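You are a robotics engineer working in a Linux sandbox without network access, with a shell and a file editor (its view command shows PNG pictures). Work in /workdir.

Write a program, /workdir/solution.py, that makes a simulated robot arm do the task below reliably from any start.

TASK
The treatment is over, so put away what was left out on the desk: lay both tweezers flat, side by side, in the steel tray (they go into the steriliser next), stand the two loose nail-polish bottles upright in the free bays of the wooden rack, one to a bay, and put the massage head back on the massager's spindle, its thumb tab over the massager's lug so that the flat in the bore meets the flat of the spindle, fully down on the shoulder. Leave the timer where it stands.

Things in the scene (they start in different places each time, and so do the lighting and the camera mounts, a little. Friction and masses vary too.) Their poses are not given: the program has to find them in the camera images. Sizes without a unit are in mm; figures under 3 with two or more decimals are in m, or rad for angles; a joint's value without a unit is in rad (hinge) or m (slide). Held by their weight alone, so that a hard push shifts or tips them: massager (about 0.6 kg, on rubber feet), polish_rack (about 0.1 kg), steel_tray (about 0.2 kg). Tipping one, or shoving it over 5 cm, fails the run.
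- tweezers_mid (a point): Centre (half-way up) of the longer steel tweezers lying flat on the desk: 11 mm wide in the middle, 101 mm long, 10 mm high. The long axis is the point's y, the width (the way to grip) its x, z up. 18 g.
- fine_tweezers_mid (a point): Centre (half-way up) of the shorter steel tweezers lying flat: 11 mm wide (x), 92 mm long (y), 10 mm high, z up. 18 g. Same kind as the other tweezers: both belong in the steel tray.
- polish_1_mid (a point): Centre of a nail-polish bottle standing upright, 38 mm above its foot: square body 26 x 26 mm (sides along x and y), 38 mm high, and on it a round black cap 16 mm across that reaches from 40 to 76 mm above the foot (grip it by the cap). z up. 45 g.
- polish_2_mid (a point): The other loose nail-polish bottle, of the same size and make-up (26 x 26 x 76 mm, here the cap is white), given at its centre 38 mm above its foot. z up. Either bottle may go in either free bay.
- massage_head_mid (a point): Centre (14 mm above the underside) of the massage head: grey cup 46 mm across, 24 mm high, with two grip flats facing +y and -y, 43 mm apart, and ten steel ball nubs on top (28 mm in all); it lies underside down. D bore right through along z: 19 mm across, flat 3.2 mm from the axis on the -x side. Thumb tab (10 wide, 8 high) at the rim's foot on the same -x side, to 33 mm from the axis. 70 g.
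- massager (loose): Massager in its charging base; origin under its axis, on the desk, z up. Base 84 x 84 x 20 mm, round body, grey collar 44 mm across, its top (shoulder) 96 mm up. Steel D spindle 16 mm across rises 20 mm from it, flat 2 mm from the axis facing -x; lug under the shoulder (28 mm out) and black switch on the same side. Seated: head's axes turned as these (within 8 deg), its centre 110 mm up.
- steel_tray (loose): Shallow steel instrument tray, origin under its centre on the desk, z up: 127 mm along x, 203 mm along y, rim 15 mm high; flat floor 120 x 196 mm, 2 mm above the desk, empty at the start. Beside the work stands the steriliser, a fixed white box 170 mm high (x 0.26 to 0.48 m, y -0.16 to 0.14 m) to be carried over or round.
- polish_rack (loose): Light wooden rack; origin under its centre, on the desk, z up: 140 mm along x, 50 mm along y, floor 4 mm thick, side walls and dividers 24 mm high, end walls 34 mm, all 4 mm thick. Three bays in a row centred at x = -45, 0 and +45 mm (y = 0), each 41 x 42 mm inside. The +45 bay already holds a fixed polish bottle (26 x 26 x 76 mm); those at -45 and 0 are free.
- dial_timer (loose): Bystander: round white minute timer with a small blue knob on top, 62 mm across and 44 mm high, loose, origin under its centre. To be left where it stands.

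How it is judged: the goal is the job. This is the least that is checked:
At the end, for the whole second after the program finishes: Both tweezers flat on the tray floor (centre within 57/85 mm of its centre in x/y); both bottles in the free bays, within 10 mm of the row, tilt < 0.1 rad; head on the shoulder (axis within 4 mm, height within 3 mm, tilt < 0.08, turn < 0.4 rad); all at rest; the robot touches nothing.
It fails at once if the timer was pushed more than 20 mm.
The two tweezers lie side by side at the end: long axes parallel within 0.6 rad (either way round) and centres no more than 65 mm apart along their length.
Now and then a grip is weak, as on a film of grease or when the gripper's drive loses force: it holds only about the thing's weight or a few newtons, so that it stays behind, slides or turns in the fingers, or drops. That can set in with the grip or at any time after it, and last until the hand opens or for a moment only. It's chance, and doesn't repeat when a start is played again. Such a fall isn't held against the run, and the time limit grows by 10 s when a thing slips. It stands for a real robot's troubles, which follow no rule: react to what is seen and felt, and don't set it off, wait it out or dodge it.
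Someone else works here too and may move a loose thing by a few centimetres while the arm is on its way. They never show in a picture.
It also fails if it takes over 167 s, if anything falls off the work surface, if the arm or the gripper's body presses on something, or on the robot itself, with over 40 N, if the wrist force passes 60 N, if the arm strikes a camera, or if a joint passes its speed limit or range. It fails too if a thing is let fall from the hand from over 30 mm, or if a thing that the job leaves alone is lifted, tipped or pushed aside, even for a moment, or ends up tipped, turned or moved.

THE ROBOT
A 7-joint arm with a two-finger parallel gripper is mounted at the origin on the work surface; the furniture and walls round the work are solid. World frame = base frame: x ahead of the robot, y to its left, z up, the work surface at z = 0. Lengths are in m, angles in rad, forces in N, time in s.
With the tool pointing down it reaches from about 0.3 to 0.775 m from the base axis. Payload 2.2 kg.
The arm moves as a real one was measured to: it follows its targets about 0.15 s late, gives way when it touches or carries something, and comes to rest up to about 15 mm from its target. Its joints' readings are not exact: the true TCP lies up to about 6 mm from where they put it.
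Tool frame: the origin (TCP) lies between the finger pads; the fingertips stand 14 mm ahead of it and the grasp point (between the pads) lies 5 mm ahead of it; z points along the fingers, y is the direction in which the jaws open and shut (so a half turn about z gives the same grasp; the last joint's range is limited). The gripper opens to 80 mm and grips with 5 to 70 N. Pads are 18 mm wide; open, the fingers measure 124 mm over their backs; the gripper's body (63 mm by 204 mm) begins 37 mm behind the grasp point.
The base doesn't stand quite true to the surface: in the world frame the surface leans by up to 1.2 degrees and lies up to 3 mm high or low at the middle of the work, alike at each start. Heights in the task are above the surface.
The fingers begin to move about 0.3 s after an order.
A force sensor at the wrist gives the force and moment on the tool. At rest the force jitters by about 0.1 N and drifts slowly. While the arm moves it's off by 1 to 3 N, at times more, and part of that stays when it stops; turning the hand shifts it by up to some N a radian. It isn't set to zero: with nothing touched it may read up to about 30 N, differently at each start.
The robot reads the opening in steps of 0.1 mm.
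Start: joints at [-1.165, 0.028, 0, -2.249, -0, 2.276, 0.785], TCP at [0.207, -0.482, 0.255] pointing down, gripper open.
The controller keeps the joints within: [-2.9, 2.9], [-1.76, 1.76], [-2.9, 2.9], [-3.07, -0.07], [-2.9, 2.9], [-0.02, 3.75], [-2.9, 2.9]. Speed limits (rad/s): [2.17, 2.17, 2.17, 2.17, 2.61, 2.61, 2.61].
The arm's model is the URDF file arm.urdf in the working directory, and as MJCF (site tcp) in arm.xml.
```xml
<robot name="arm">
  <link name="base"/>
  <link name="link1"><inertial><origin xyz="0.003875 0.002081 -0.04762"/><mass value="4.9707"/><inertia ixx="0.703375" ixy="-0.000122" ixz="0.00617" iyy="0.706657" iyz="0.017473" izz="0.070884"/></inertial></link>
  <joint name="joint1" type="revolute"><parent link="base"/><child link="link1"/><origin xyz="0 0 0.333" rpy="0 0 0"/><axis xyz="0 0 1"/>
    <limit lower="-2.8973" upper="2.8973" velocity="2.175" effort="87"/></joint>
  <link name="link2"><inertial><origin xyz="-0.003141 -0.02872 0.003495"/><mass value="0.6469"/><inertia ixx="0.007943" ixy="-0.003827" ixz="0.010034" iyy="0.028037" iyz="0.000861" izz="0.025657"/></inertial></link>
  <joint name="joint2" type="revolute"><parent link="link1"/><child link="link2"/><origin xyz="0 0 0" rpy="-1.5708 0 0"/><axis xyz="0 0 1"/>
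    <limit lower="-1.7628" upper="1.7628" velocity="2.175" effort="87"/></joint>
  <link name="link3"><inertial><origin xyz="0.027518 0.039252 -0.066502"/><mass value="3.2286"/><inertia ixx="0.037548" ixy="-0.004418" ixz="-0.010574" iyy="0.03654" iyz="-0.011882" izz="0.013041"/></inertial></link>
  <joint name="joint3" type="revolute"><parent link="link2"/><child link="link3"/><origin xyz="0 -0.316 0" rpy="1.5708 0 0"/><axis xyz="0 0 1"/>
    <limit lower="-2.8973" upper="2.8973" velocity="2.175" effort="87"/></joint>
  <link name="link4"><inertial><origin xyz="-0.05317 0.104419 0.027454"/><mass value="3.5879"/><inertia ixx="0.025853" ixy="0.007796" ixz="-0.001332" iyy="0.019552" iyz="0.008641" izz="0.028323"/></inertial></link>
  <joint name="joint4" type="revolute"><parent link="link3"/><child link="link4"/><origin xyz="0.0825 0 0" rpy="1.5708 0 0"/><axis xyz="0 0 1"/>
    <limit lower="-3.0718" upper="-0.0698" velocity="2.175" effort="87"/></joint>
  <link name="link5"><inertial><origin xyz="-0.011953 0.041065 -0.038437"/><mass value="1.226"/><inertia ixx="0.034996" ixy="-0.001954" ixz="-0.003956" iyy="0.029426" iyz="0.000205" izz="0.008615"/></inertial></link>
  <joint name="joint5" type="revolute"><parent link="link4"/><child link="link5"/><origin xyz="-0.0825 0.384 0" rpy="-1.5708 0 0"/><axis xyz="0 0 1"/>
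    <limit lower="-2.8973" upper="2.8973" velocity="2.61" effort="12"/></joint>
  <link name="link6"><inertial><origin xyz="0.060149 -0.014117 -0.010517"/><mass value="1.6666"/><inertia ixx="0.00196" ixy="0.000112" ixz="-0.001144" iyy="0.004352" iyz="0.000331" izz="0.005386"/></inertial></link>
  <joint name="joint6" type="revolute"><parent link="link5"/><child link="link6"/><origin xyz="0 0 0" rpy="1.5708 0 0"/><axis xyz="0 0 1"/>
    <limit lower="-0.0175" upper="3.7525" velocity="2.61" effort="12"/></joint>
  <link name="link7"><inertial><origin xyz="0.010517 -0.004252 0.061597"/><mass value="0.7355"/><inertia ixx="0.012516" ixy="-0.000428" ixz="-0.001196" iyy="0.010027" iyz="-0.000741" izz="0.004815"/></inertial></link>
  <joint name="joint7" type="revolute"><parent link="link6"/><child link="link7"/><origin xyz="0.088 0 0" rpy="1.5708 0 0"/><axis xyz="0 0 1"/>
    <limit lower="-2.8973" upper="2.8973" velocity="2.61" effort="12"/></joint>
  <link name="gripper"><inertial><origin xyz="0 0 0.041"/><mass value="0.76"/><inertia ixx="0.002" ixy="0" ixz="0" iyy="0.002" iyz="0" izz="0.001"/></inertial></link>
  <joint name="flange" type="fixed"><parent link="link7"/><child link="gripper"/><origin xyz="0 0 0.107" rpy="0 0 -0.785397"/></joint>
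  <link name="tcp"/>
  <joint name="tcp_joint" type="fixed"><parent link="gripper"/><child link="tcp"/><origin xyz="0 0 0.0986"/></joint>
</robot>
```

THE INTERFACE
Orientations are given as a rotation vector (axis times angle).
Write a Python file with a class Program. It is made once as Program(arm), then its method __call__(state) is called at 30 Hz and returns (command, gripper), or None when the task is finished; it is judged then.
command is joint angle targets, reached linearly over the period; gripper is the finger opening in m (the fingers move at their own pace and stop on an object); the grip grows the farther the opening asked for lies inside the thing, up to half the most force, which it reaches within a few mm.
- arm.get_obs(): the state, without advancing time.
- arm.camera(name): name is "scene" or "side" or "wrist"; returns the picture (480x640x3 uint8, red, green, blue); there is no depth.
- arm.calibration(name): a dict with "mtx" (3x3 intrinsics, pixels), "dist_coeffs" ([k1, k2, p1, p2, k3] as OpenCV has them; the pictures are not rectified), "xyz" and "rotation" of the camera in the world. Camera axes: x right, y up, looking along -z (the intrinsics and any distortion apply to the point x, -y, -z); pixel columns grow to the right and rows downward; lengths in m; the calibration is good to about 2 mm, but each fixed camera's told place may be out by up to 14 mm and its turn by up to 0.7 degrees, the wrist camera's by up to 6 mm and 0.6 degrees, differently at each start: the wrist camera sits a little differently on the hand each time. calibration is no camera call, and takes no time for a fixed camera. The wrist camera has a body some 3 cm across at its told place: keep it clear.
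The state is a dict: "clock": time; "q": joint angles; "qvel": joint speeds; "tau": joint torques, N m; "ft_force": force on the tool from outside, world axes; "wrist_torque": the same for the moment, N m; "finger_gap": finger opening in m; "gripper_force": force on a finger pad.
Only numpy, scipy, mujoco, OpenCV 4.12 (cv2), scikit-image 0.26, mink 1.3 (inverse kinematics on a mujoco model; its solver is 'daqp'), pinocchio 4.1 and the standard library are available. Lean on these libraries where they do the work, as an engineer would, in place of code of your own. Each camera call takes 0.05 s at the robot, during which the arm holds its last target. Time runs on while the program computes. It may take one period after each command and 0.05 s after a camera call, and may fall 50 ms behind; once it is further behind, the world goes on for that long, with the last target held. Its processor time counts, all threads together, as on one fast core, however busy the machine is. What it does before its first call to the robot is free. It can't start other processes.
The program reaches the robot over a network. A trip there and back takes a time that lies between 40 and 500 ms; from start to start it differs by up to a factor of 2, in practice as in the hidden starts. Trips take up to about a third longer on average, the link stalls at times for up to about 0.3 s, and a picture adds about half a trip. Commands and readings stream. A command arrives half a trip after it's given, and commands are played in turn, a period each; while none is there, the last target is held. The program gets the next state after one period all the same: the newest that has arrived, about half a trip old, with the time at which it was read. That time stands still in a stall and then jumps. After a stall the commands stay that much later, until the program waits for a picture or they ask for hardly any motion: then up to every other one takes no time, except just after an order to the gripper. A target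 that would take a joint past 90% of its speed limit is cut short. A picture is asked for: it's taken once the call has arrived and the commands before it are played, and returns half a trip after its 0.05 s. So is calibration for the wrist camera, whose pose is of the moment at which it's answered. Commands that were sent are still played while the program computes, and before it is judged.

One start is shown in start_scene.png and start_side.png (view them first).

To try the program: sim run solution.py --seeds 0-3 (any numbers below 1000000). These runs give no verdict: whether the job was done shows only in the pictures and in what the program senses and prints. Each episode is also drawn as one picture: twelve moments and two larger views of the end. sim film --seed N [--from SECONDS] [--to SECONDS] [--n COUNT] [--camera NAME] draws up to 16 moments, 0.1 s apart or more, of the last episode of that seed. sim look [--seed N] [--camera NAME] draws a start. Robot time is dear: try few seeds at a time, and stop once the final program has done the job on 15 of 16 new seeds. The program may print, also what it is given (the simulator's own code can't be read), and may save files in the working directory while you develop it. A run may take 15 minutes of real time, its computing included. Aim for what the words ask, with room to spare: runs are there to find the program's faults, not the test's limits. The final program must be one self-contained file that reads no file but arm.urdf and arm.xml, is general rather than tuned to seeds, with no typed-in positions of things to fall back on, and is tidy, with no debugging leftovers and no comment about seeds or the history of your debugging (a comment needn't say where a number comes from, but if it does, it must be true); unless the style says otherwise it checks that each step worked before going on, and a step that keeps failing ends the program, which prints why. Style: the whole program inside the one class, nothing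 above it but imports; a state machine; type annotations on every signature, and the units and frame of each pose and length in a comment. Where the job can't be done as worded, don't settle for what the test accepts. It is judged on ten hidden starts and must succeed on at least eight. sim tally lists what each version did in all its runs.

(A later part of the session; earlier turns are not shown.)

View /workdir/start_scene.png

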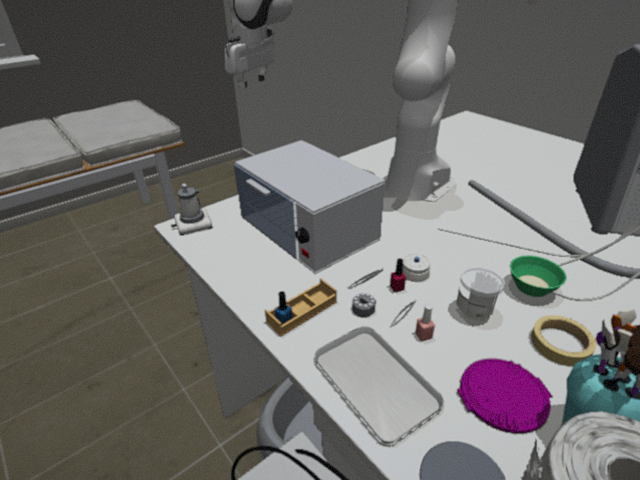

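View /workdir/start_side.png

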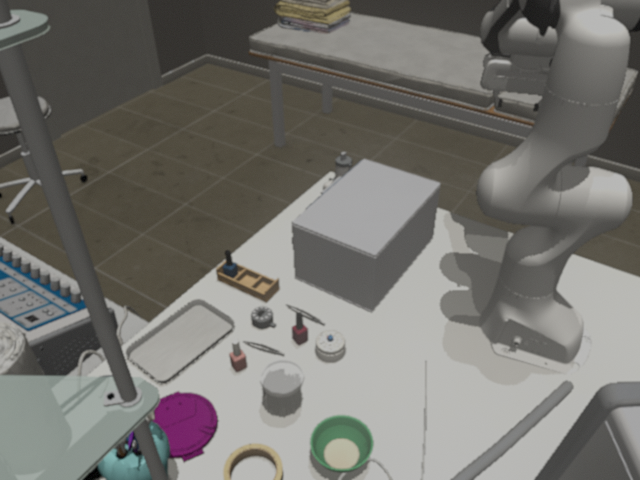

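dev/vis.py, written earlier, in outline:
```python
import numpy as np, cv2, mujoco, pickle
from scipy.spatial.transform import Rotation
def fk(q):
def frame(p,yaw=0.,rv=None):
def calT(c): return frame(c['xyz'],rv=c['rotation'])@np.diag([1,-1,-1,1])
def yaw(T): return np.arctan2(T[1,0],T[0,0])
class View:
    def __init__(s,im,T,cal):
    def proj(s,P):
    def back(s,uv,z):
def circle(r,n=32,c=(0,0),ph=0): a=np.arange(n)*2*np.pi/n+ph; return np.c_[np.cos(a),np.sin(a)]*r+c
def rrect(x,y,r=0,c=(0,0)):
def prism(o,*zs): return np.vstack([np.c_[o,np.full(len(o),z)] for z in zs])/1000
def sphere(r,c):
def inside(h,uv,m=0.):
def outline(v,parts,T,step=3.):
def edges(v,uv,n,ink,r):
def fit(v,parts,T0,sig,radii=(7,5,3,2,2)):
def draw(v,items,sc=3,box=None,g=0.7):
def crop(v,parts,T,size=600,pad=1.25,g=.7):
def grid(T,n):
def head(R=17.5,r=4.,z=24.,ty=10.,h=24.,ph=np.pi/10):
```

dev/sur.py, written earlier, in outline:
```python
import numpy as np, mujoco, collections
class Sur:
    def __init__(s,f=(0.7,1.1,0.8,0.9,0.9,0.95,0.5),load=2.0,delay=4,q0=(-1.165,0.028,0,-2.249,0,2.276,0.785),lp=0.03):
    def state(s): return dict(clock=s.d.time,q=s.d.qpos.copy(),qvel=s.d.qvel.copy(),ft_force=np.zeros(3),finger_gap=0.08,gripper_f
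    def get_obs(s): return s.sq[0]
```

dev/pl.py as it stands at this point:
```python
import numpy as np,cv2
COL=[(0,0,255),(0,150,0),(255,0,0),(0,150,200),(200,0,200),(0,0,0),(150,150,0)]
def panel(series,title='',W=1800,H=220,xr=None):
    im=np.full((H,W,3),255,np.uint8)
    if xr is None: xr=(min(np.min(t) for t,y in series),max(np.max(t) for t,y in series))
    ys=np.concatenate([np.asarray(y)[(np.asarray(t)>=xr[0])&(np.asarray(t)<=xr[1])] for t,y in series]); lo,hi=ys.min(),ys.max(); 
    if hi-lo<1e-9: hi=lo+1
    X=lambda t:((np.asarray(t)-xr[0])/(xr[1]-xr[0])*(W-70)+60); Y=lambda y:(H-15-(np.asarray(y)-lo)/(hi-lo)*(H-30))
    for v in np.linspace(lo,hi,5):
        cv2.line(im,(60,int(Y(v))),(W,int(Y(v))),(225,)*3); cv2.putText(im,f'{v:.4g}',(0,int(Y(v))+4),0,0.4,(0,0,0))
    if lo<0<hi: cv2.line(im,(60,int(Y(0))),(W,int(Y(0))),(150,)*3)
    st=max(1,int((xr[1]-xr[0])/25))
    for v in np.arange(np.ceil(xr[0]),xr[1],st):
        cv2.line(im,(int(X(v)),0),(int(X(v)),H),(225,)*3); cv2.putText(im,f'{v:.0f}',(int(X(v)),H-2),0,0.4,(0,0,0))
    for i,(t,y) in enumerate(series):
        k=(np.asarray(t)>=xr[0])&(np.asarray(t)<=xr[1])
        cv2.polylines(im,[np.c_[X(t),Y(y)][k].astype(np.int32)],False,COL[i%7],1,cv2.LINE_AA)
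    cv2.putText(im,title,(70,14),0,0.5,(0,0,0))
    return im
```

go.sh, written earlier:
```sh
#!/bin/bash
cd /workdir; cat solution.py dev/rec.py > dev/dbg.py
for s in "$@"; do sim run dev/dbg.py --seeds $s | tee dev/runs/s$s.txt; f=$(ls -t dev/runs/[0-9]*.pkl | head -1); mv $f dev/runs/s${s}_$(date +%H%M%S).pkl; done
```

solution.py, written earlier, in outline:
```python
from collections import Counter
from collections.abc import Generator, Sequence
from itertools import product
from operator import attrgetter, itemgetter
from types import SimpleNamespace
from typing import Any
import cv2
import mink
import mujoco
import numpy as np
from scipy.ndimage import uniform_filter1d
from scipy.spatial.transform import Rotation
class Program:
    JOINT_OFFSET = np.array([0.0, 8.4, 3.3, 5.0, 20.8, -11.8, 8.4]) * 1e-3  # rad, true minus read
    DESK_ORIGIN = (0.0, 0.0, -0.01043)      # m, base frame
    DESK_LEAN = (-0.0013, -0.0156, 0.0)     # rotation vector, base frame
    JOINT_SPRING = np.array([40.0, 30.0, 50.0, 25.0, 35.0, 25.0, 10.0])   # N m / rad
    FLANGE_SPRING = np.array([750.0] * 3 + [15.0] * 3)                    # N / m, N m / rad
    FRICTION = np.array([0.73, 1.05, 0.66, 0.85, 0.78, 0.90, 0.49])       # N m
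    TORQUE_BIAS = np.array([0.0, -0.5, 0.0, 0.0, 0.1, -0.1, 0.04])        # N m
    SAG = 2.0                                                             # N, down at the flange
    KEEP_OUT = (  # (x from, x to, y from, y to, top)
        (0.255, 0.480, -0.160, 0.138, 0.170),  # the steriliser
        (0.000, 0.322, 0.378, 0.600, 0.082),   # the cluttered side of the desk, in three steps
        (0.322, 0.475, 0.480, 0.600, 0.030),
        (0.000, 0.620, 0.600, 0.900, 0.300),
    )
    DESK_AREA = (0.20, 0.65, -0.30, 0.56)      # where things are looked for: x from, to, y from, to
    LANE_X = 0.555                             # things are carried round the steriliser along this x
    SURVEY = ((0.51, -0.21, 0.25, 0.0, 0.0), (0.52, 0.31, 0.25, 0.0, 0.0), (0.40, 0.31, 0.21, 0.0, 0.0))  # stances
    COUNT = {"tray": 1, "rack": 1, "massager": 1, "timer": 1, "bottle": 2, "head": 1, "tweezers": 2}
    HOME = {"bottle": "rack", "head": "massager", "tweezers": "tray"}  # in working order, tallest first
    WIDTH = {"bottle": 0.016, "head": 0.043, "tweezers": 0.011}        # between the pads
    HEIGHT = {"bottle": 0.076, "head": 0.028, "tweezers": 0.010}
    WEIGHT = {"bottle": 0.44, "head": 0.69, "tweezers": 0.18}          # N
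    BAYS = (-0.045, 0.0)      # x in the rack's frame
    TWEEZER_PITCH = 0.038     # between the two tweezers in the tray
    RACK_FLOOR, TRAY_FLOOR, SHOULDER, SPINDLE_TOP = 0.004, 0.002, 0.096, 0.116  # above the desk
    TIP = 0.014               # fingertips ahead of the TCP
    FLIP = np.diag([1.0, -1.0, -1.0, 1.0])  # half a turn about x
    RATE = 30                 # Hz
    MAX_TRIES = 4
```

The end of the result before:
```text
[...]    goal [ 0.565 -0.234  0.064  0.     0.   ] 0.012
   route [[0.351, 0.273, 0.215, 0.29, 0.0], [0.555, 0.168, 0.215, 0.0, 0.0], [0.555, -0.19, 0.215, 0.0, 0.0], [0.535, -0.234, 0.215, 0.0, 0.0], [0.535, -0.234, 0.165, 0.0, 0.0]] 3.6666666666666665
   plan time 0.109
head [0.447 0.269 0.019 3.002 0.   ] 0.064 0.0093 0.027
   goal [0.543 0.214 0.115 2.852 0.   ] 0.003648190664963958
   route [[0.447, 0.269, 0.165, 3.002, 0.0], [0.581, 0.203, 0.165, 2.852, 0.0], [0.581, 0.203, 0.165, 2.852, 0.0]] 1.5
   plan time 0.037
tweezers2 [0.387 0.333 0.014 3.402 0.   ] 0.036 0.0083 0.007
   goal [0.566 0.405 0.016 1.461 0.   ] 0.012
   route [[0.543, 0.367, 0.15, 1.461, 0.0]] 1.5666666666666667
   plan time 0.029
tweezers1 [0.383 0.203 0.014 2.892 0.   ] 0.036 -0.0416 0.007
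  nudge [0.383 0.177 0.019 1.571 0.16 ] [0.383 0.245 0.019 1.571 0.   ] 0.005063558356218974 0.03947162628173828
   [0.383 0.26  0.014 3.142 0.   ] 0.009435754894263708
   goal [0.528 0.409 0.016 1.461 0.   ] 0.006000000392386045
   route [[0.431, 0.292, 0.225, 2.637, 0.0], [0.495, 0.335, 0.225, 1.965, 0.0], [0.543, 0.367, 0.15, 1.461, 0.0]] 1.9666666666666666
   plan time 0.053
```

```bash
cd /workdir && time dev/go.sh 0
```

```text
seed 0: ran (106.29 s, 2.41 s of it while the program computed)
  peaks (forces smoothed over 0.04 s; joint_speed as a share of its limit): {'wrist_N': 8.71, 'joint_speed': 0.63}
  printed:
      survey 6.2 [tray 557,398,3.03:0.75] [rack 556,213,-0.10:0.91] [mass ] [mass 544,-229,0.19:0.57] [time 284,255,0.00:1.00] [bott 444,278,-0.28:0.80 405,396,0.19:0.79] [head 349,274,0.12:0.61] [twee 378,214,0.17:0.98 390,330,2.97:0.96 283,457,2.36:0.75]
      approach 2.3 [bott 445,279,-0.29:0.84] room 12 yaw -0.29
      grasp 2.8 gap 14.8 F 35
      lift 0.9 [held 0.6,-0.5,-58.4 y-0.00 p-0.017:0.94]
      carry 2.8 [held 0.8,-0.3,-58.1 y-0.00 p-0.017:0.97] [rack 556,213,-0.09:0.93]
      place 3.7 [touch +3.1]
      release 1.4
    21.5 s: bottle 1 is in its place.
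      verify 0.9 [fit -1.8,1.0,1.7 y-0.01:0.79]
      approach 3.0 [bott 405,395,0.16:0.81] room 12 yaw 0.16
      grasp 3.2 gap 14.9 F 35
      lift 0.9 [held 1.0,-0.1,-59.4 y-0.01 p-0.018:0.94]
      carry 2.4 [held 0.9,-0.1,-59.6 y-0.01 p-0.018:0.94] [rack 557,212,-0.10:0.96]
      place 3.4 [touch +1.0]
      release 1.5
    36.7 s: bottle 2 is in its place.
      verify 0.9 [fit -0.9,-1.2,0.3 y0.02:0.91]
      approach 1.9 [head 350,275,0.12:0.75] room 4 yaw 0.12
      grasp 2.7 gap 43.1 F 35
      lift 0.9 [held -0.9,-0.1,-18.5 y0.00 p0.003:0.62]
      carry 4.4 [held -0.9,0.1,-18.6 y0.00 p0.002:0.61] [mass 544,-229,0.19:0.51]
      place 6.9 [touch +1.0] [held -0.5,-0.0,-18.8 y0.00 p-0.010:0.52]
      release 1.9
    56.5 s: head is in its place.
      verify 0.9 [fit -0.7,0.6,0.8 y-0.00:0.65]
      approach 3.6 [twee 390,332,2.97:0.92] room 12 yaw -0.17
      grasp 3.7 [touch -0.6] gap 10.3 F 35
    64.0 s, lift tweezers 2: the tweezers slipped out of the fingers
      lift 0.7
      back_off 1.3
      search 0.2 [twee 391,332,2.97:0.91]
      approach 1.4 [twee 390,333,2.97:0.91] room 12 yaw -0.17
      grasp 3.7 [touch -0.6] gap 10.3 F 35
      lift 0.9
      carry 2.2 [tray 557,398,3.03:0.82]
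      place 3.7 [touch +0.8]
      release 1.3
    81.0 s: tweezers 2 is in its place.
      verify 1.8 [twee 533,399,1.48:0.83] [fit 20.7,19.0,-2.0 y-1.57:0.59]
      nudge 5.9 [twee 378,212,0.17:0.96]
      approach 3.3 [twee 381,259,0.00:0.92] room 9 yaw 3.14
      grasp 3.9 [touch -0.5] gap 10.3 F 35
      lift 0.9
      carry 2.8 [tray 552,398,3.03:0.81]
      place 3.6 [touch +1.1]
      release 1.4
    104.4 s: tweezers 1 is in its place.
      verify 1.6 [twee 530,404,1.48:0.86 562,403,1.48:0.83] [fit 12.7,-14.1,-2.0 y-1.57:0.62]
    104.7 s: everything is put away.
      choose 0.7
    saved 2266344_2125
seed 0 drawn, picture: /workdir/pics/film_5_0.png
1 run

real	3m5.526s
user	0m0.048s
sys	0m0.022s
```

View /workdir/pics/film_5_0.png

```bash
cd /workdir && cat > dev/shots.py <<'E'
import sys,glob; sys.path.insert(0,'dev'); sys.path.insert(0,'.')
import numpy as np,cv2,pickle
from vis import grid
from types import SimpleNamespace as N
from solution import Program
from sur import Sur
np.set_printoptions(precision=2,suppress=True,linewidth=200)
cal=pickle.load(open('/workdir/dev/p2_11.pkl','rb'))['cal']
def prog(d):
    S=Sur(); S.calibration=lambda n:cal; P=Program(S); P.mount=d['mount']; return P
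def run(seed): return pickle.load(open(sorted(glob.glob(f'/workdir/dev/runs/s{seed}_*.pkl'))[-1],'rb'))
def restore(P,s):
    P.obs=s['obs']; P.things=[N(**t) for t in s['things']]; P.job=next((t for t in P.things if t.name==s['job']),None); P.held=s['held']; P.goal=s['goal']; P.stance=s['stance']
    return P.make_view(s['im'],P.hand_pose(),s['obs']['finger_gap'])
if __name__=='__main__':
    d=run(sys.argv[1]); P=prog(d); out=[]; t0,t1=(float(sys.argv[2]),float(sys.argv[3])) if len(sys.argv)>2 else (0,999)
    S=[s for s in d['shots'] if t0<=s['obs']['clock']<=t1]; big=len(S)<=9
    for s in S:
        v=restore(P,s); im=(255*(s['im'][...,::-1]/255.)**.8).astype(np.uint8)
        for t in P.things:
            T=v.hand@P.held if t is P.job and P.held is not None else t.pose
            if P.apart(T,v.hand)<.25:
                for p in P.shapes[t.kind][:1]:
                    for u in P.silhouette(v,P.placed(T,p[0])): cv2.circle(im,tuple(np.round(u).astype(int)),1,(0,255,0),-1)
        if not big: im=cv2.resize(im,(384,288),interpolation=cv2.INTER_AREA)
        cv2.putText(im,f"{s['obs']['clock']:.1f} {s['state']} {s['job']}",(4,14),0,.5,(0,255,255)); out.append(im)
    cv2.imwrite('dev/m.png',grid(out,3 if big else 5))
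E
python dev/shots.py 0
```

View /workdir/dev/m.png

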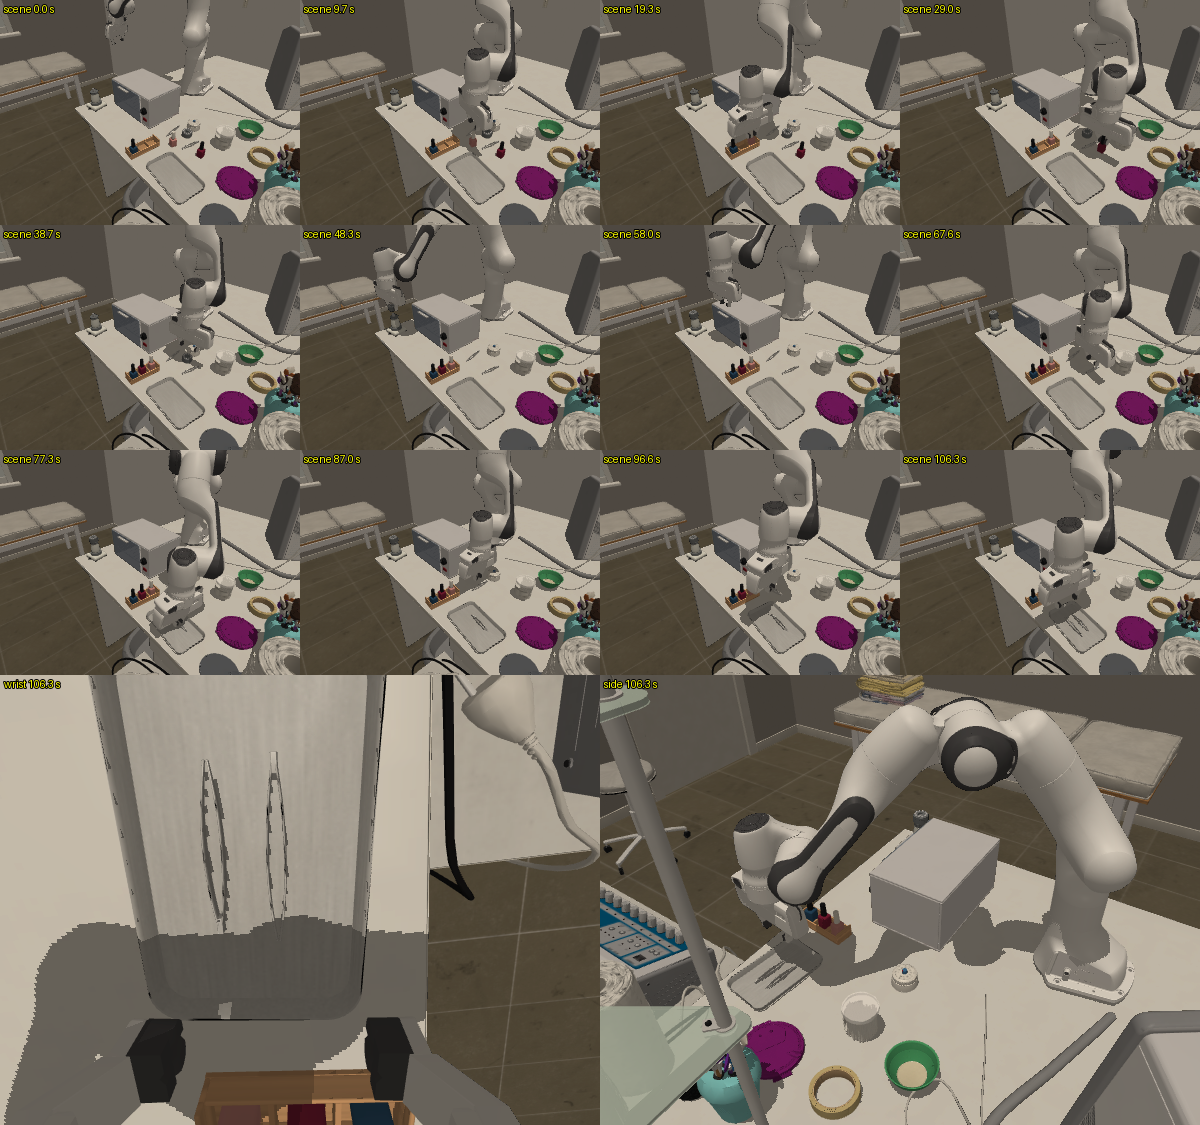

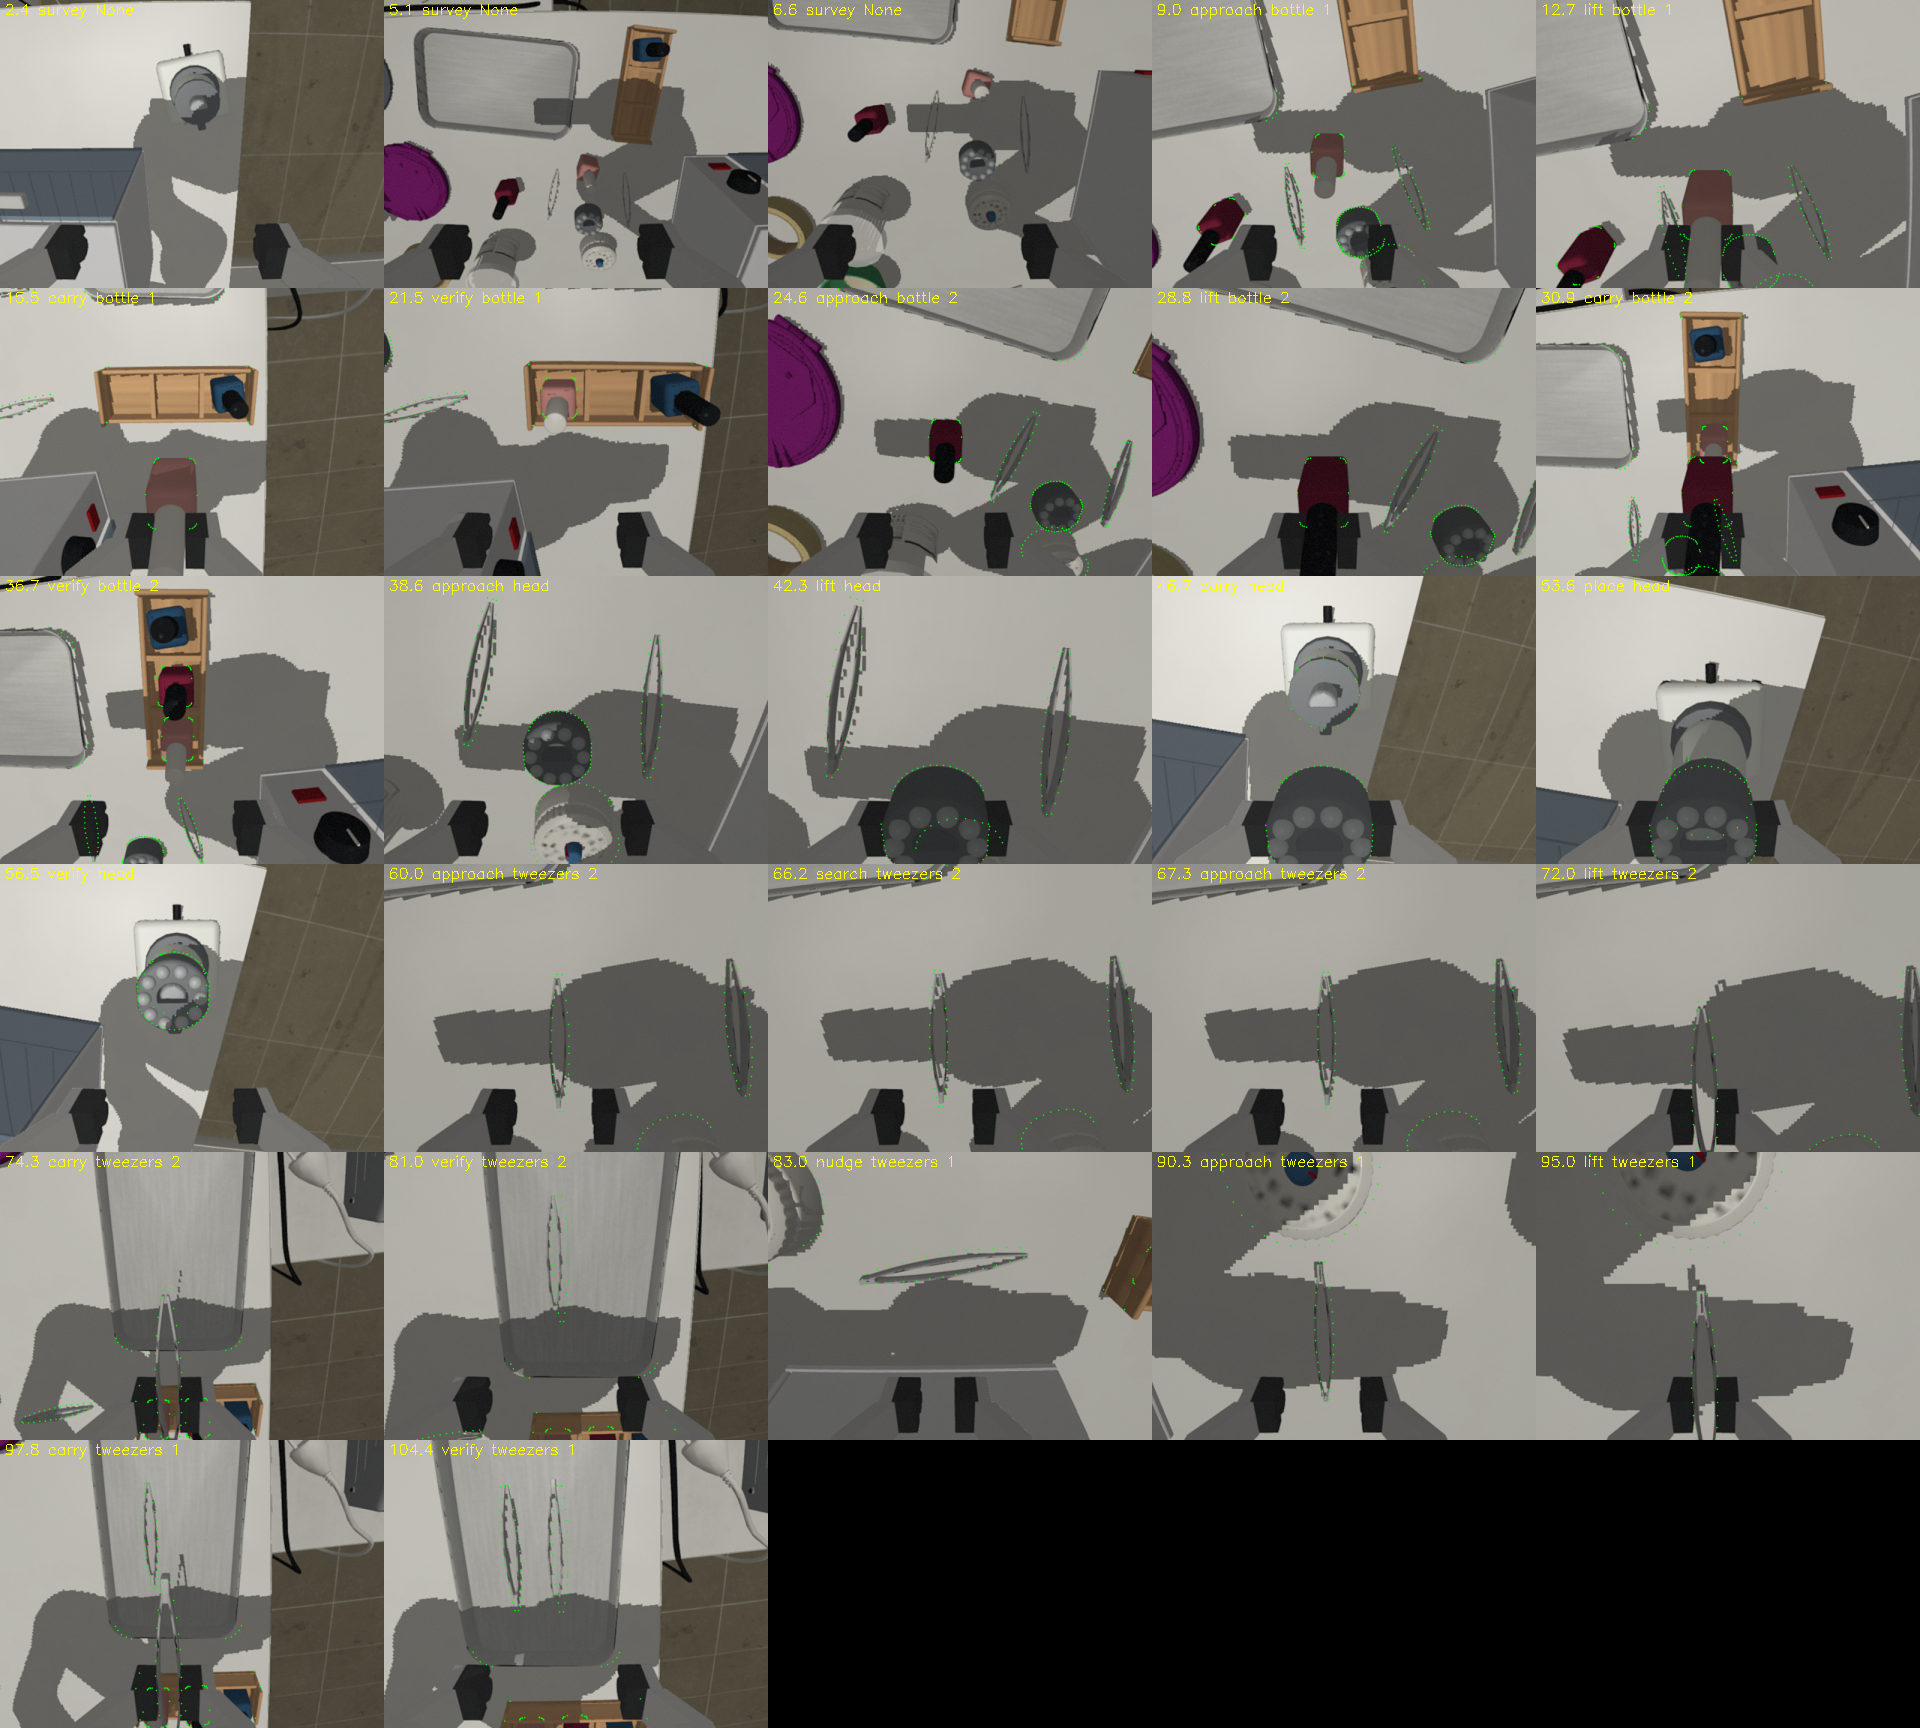

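```bash
cd /workdir && cat > dev/trace.py <<'E'
import sys; sys.path.insert(0,'dev')
from shots import *; from pl import *
d=run(sys.argv[1]); P=prog(d); L=d['log']; xr=(float(sys.argv[2]),float(sys.argv[3])) if len(sys.argv)>2 else None
t=np.array([l[0]['clock'] for l in L]); H=np.array([P.hand_at(l[0]['q']+P.JOINT_OFFSET) for l in L]); S=np.array([l[3] for l in L]); F=np.array([l[0]['ft_force'] for l in L])
gap=np.array([l[0]['finger_gap'] for l in L]); gf=np.array([l[0]['gripper_force'] for l in L]); qd=np.array([np.abs(l[0]['qvel']).max() for l in L])
# distance from the commanded path
E=np.zeros((len(L),3))
for i in range(len(L)):
    s=S[max(0,i-25):i+1,:3]; s=np.vstack([s[:-1]+(s[1:]-s[:-1])*k for k in np.linspace(0,1,8)]) if len(s)>1 else s; e=H[i,:3,3]-s; E[i]=e[np.linalg.norm(e,axis=1).argmin()]
G=[]
for l in L:
    P.model.opt.gravity[2]=-9.81; P.data.qpos[:]=l[0]['q']; __import__('mujoco').mj_forward(P.model,P.data); G.append(l[0]['tau']-P.data.qfrc_bias)
G=np.array(G)
ps=[panel([(t,S[:,2]*1000),(t,H[:,2,3]*1000)],'z',xr=xr),panel([(t,np.clip(E[:,j]*1000,-8,8)) for j in range(3)],'path error xyz',xr=xr),panel([(t,F[:,2]-np.median(F[:,2]))],'Fz',xr=xr),panel([(t,F[:,j]-np.median(F[:,j])) for j in range(2)],'Fxy',xr=xr),panel([(t,gap*1000),(t,gf)],'gap force',xr=xr),panel([(t,G[:,j]) for j in (0,1,3)],'tau-g 1 2 4',xr=xr),panel([(t,np.clip(qd,0,.05))]+[([s['obs']['clock']]*2,[0,.05]) for s in d['shots'] if xr is None or xr[0]<s['obs']['clock']<xr[1]],'qd',xr=xr)]
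cv2.imwrite('dev/m2.png',np.vstack(ps))
E
python dev/trace.py 0 0 58; cp dev/m2.png dev/m.png;  python dev/trace.py 0 58 105
```

View /workdir/dev/m.png

View /workdir/dev/m2.png

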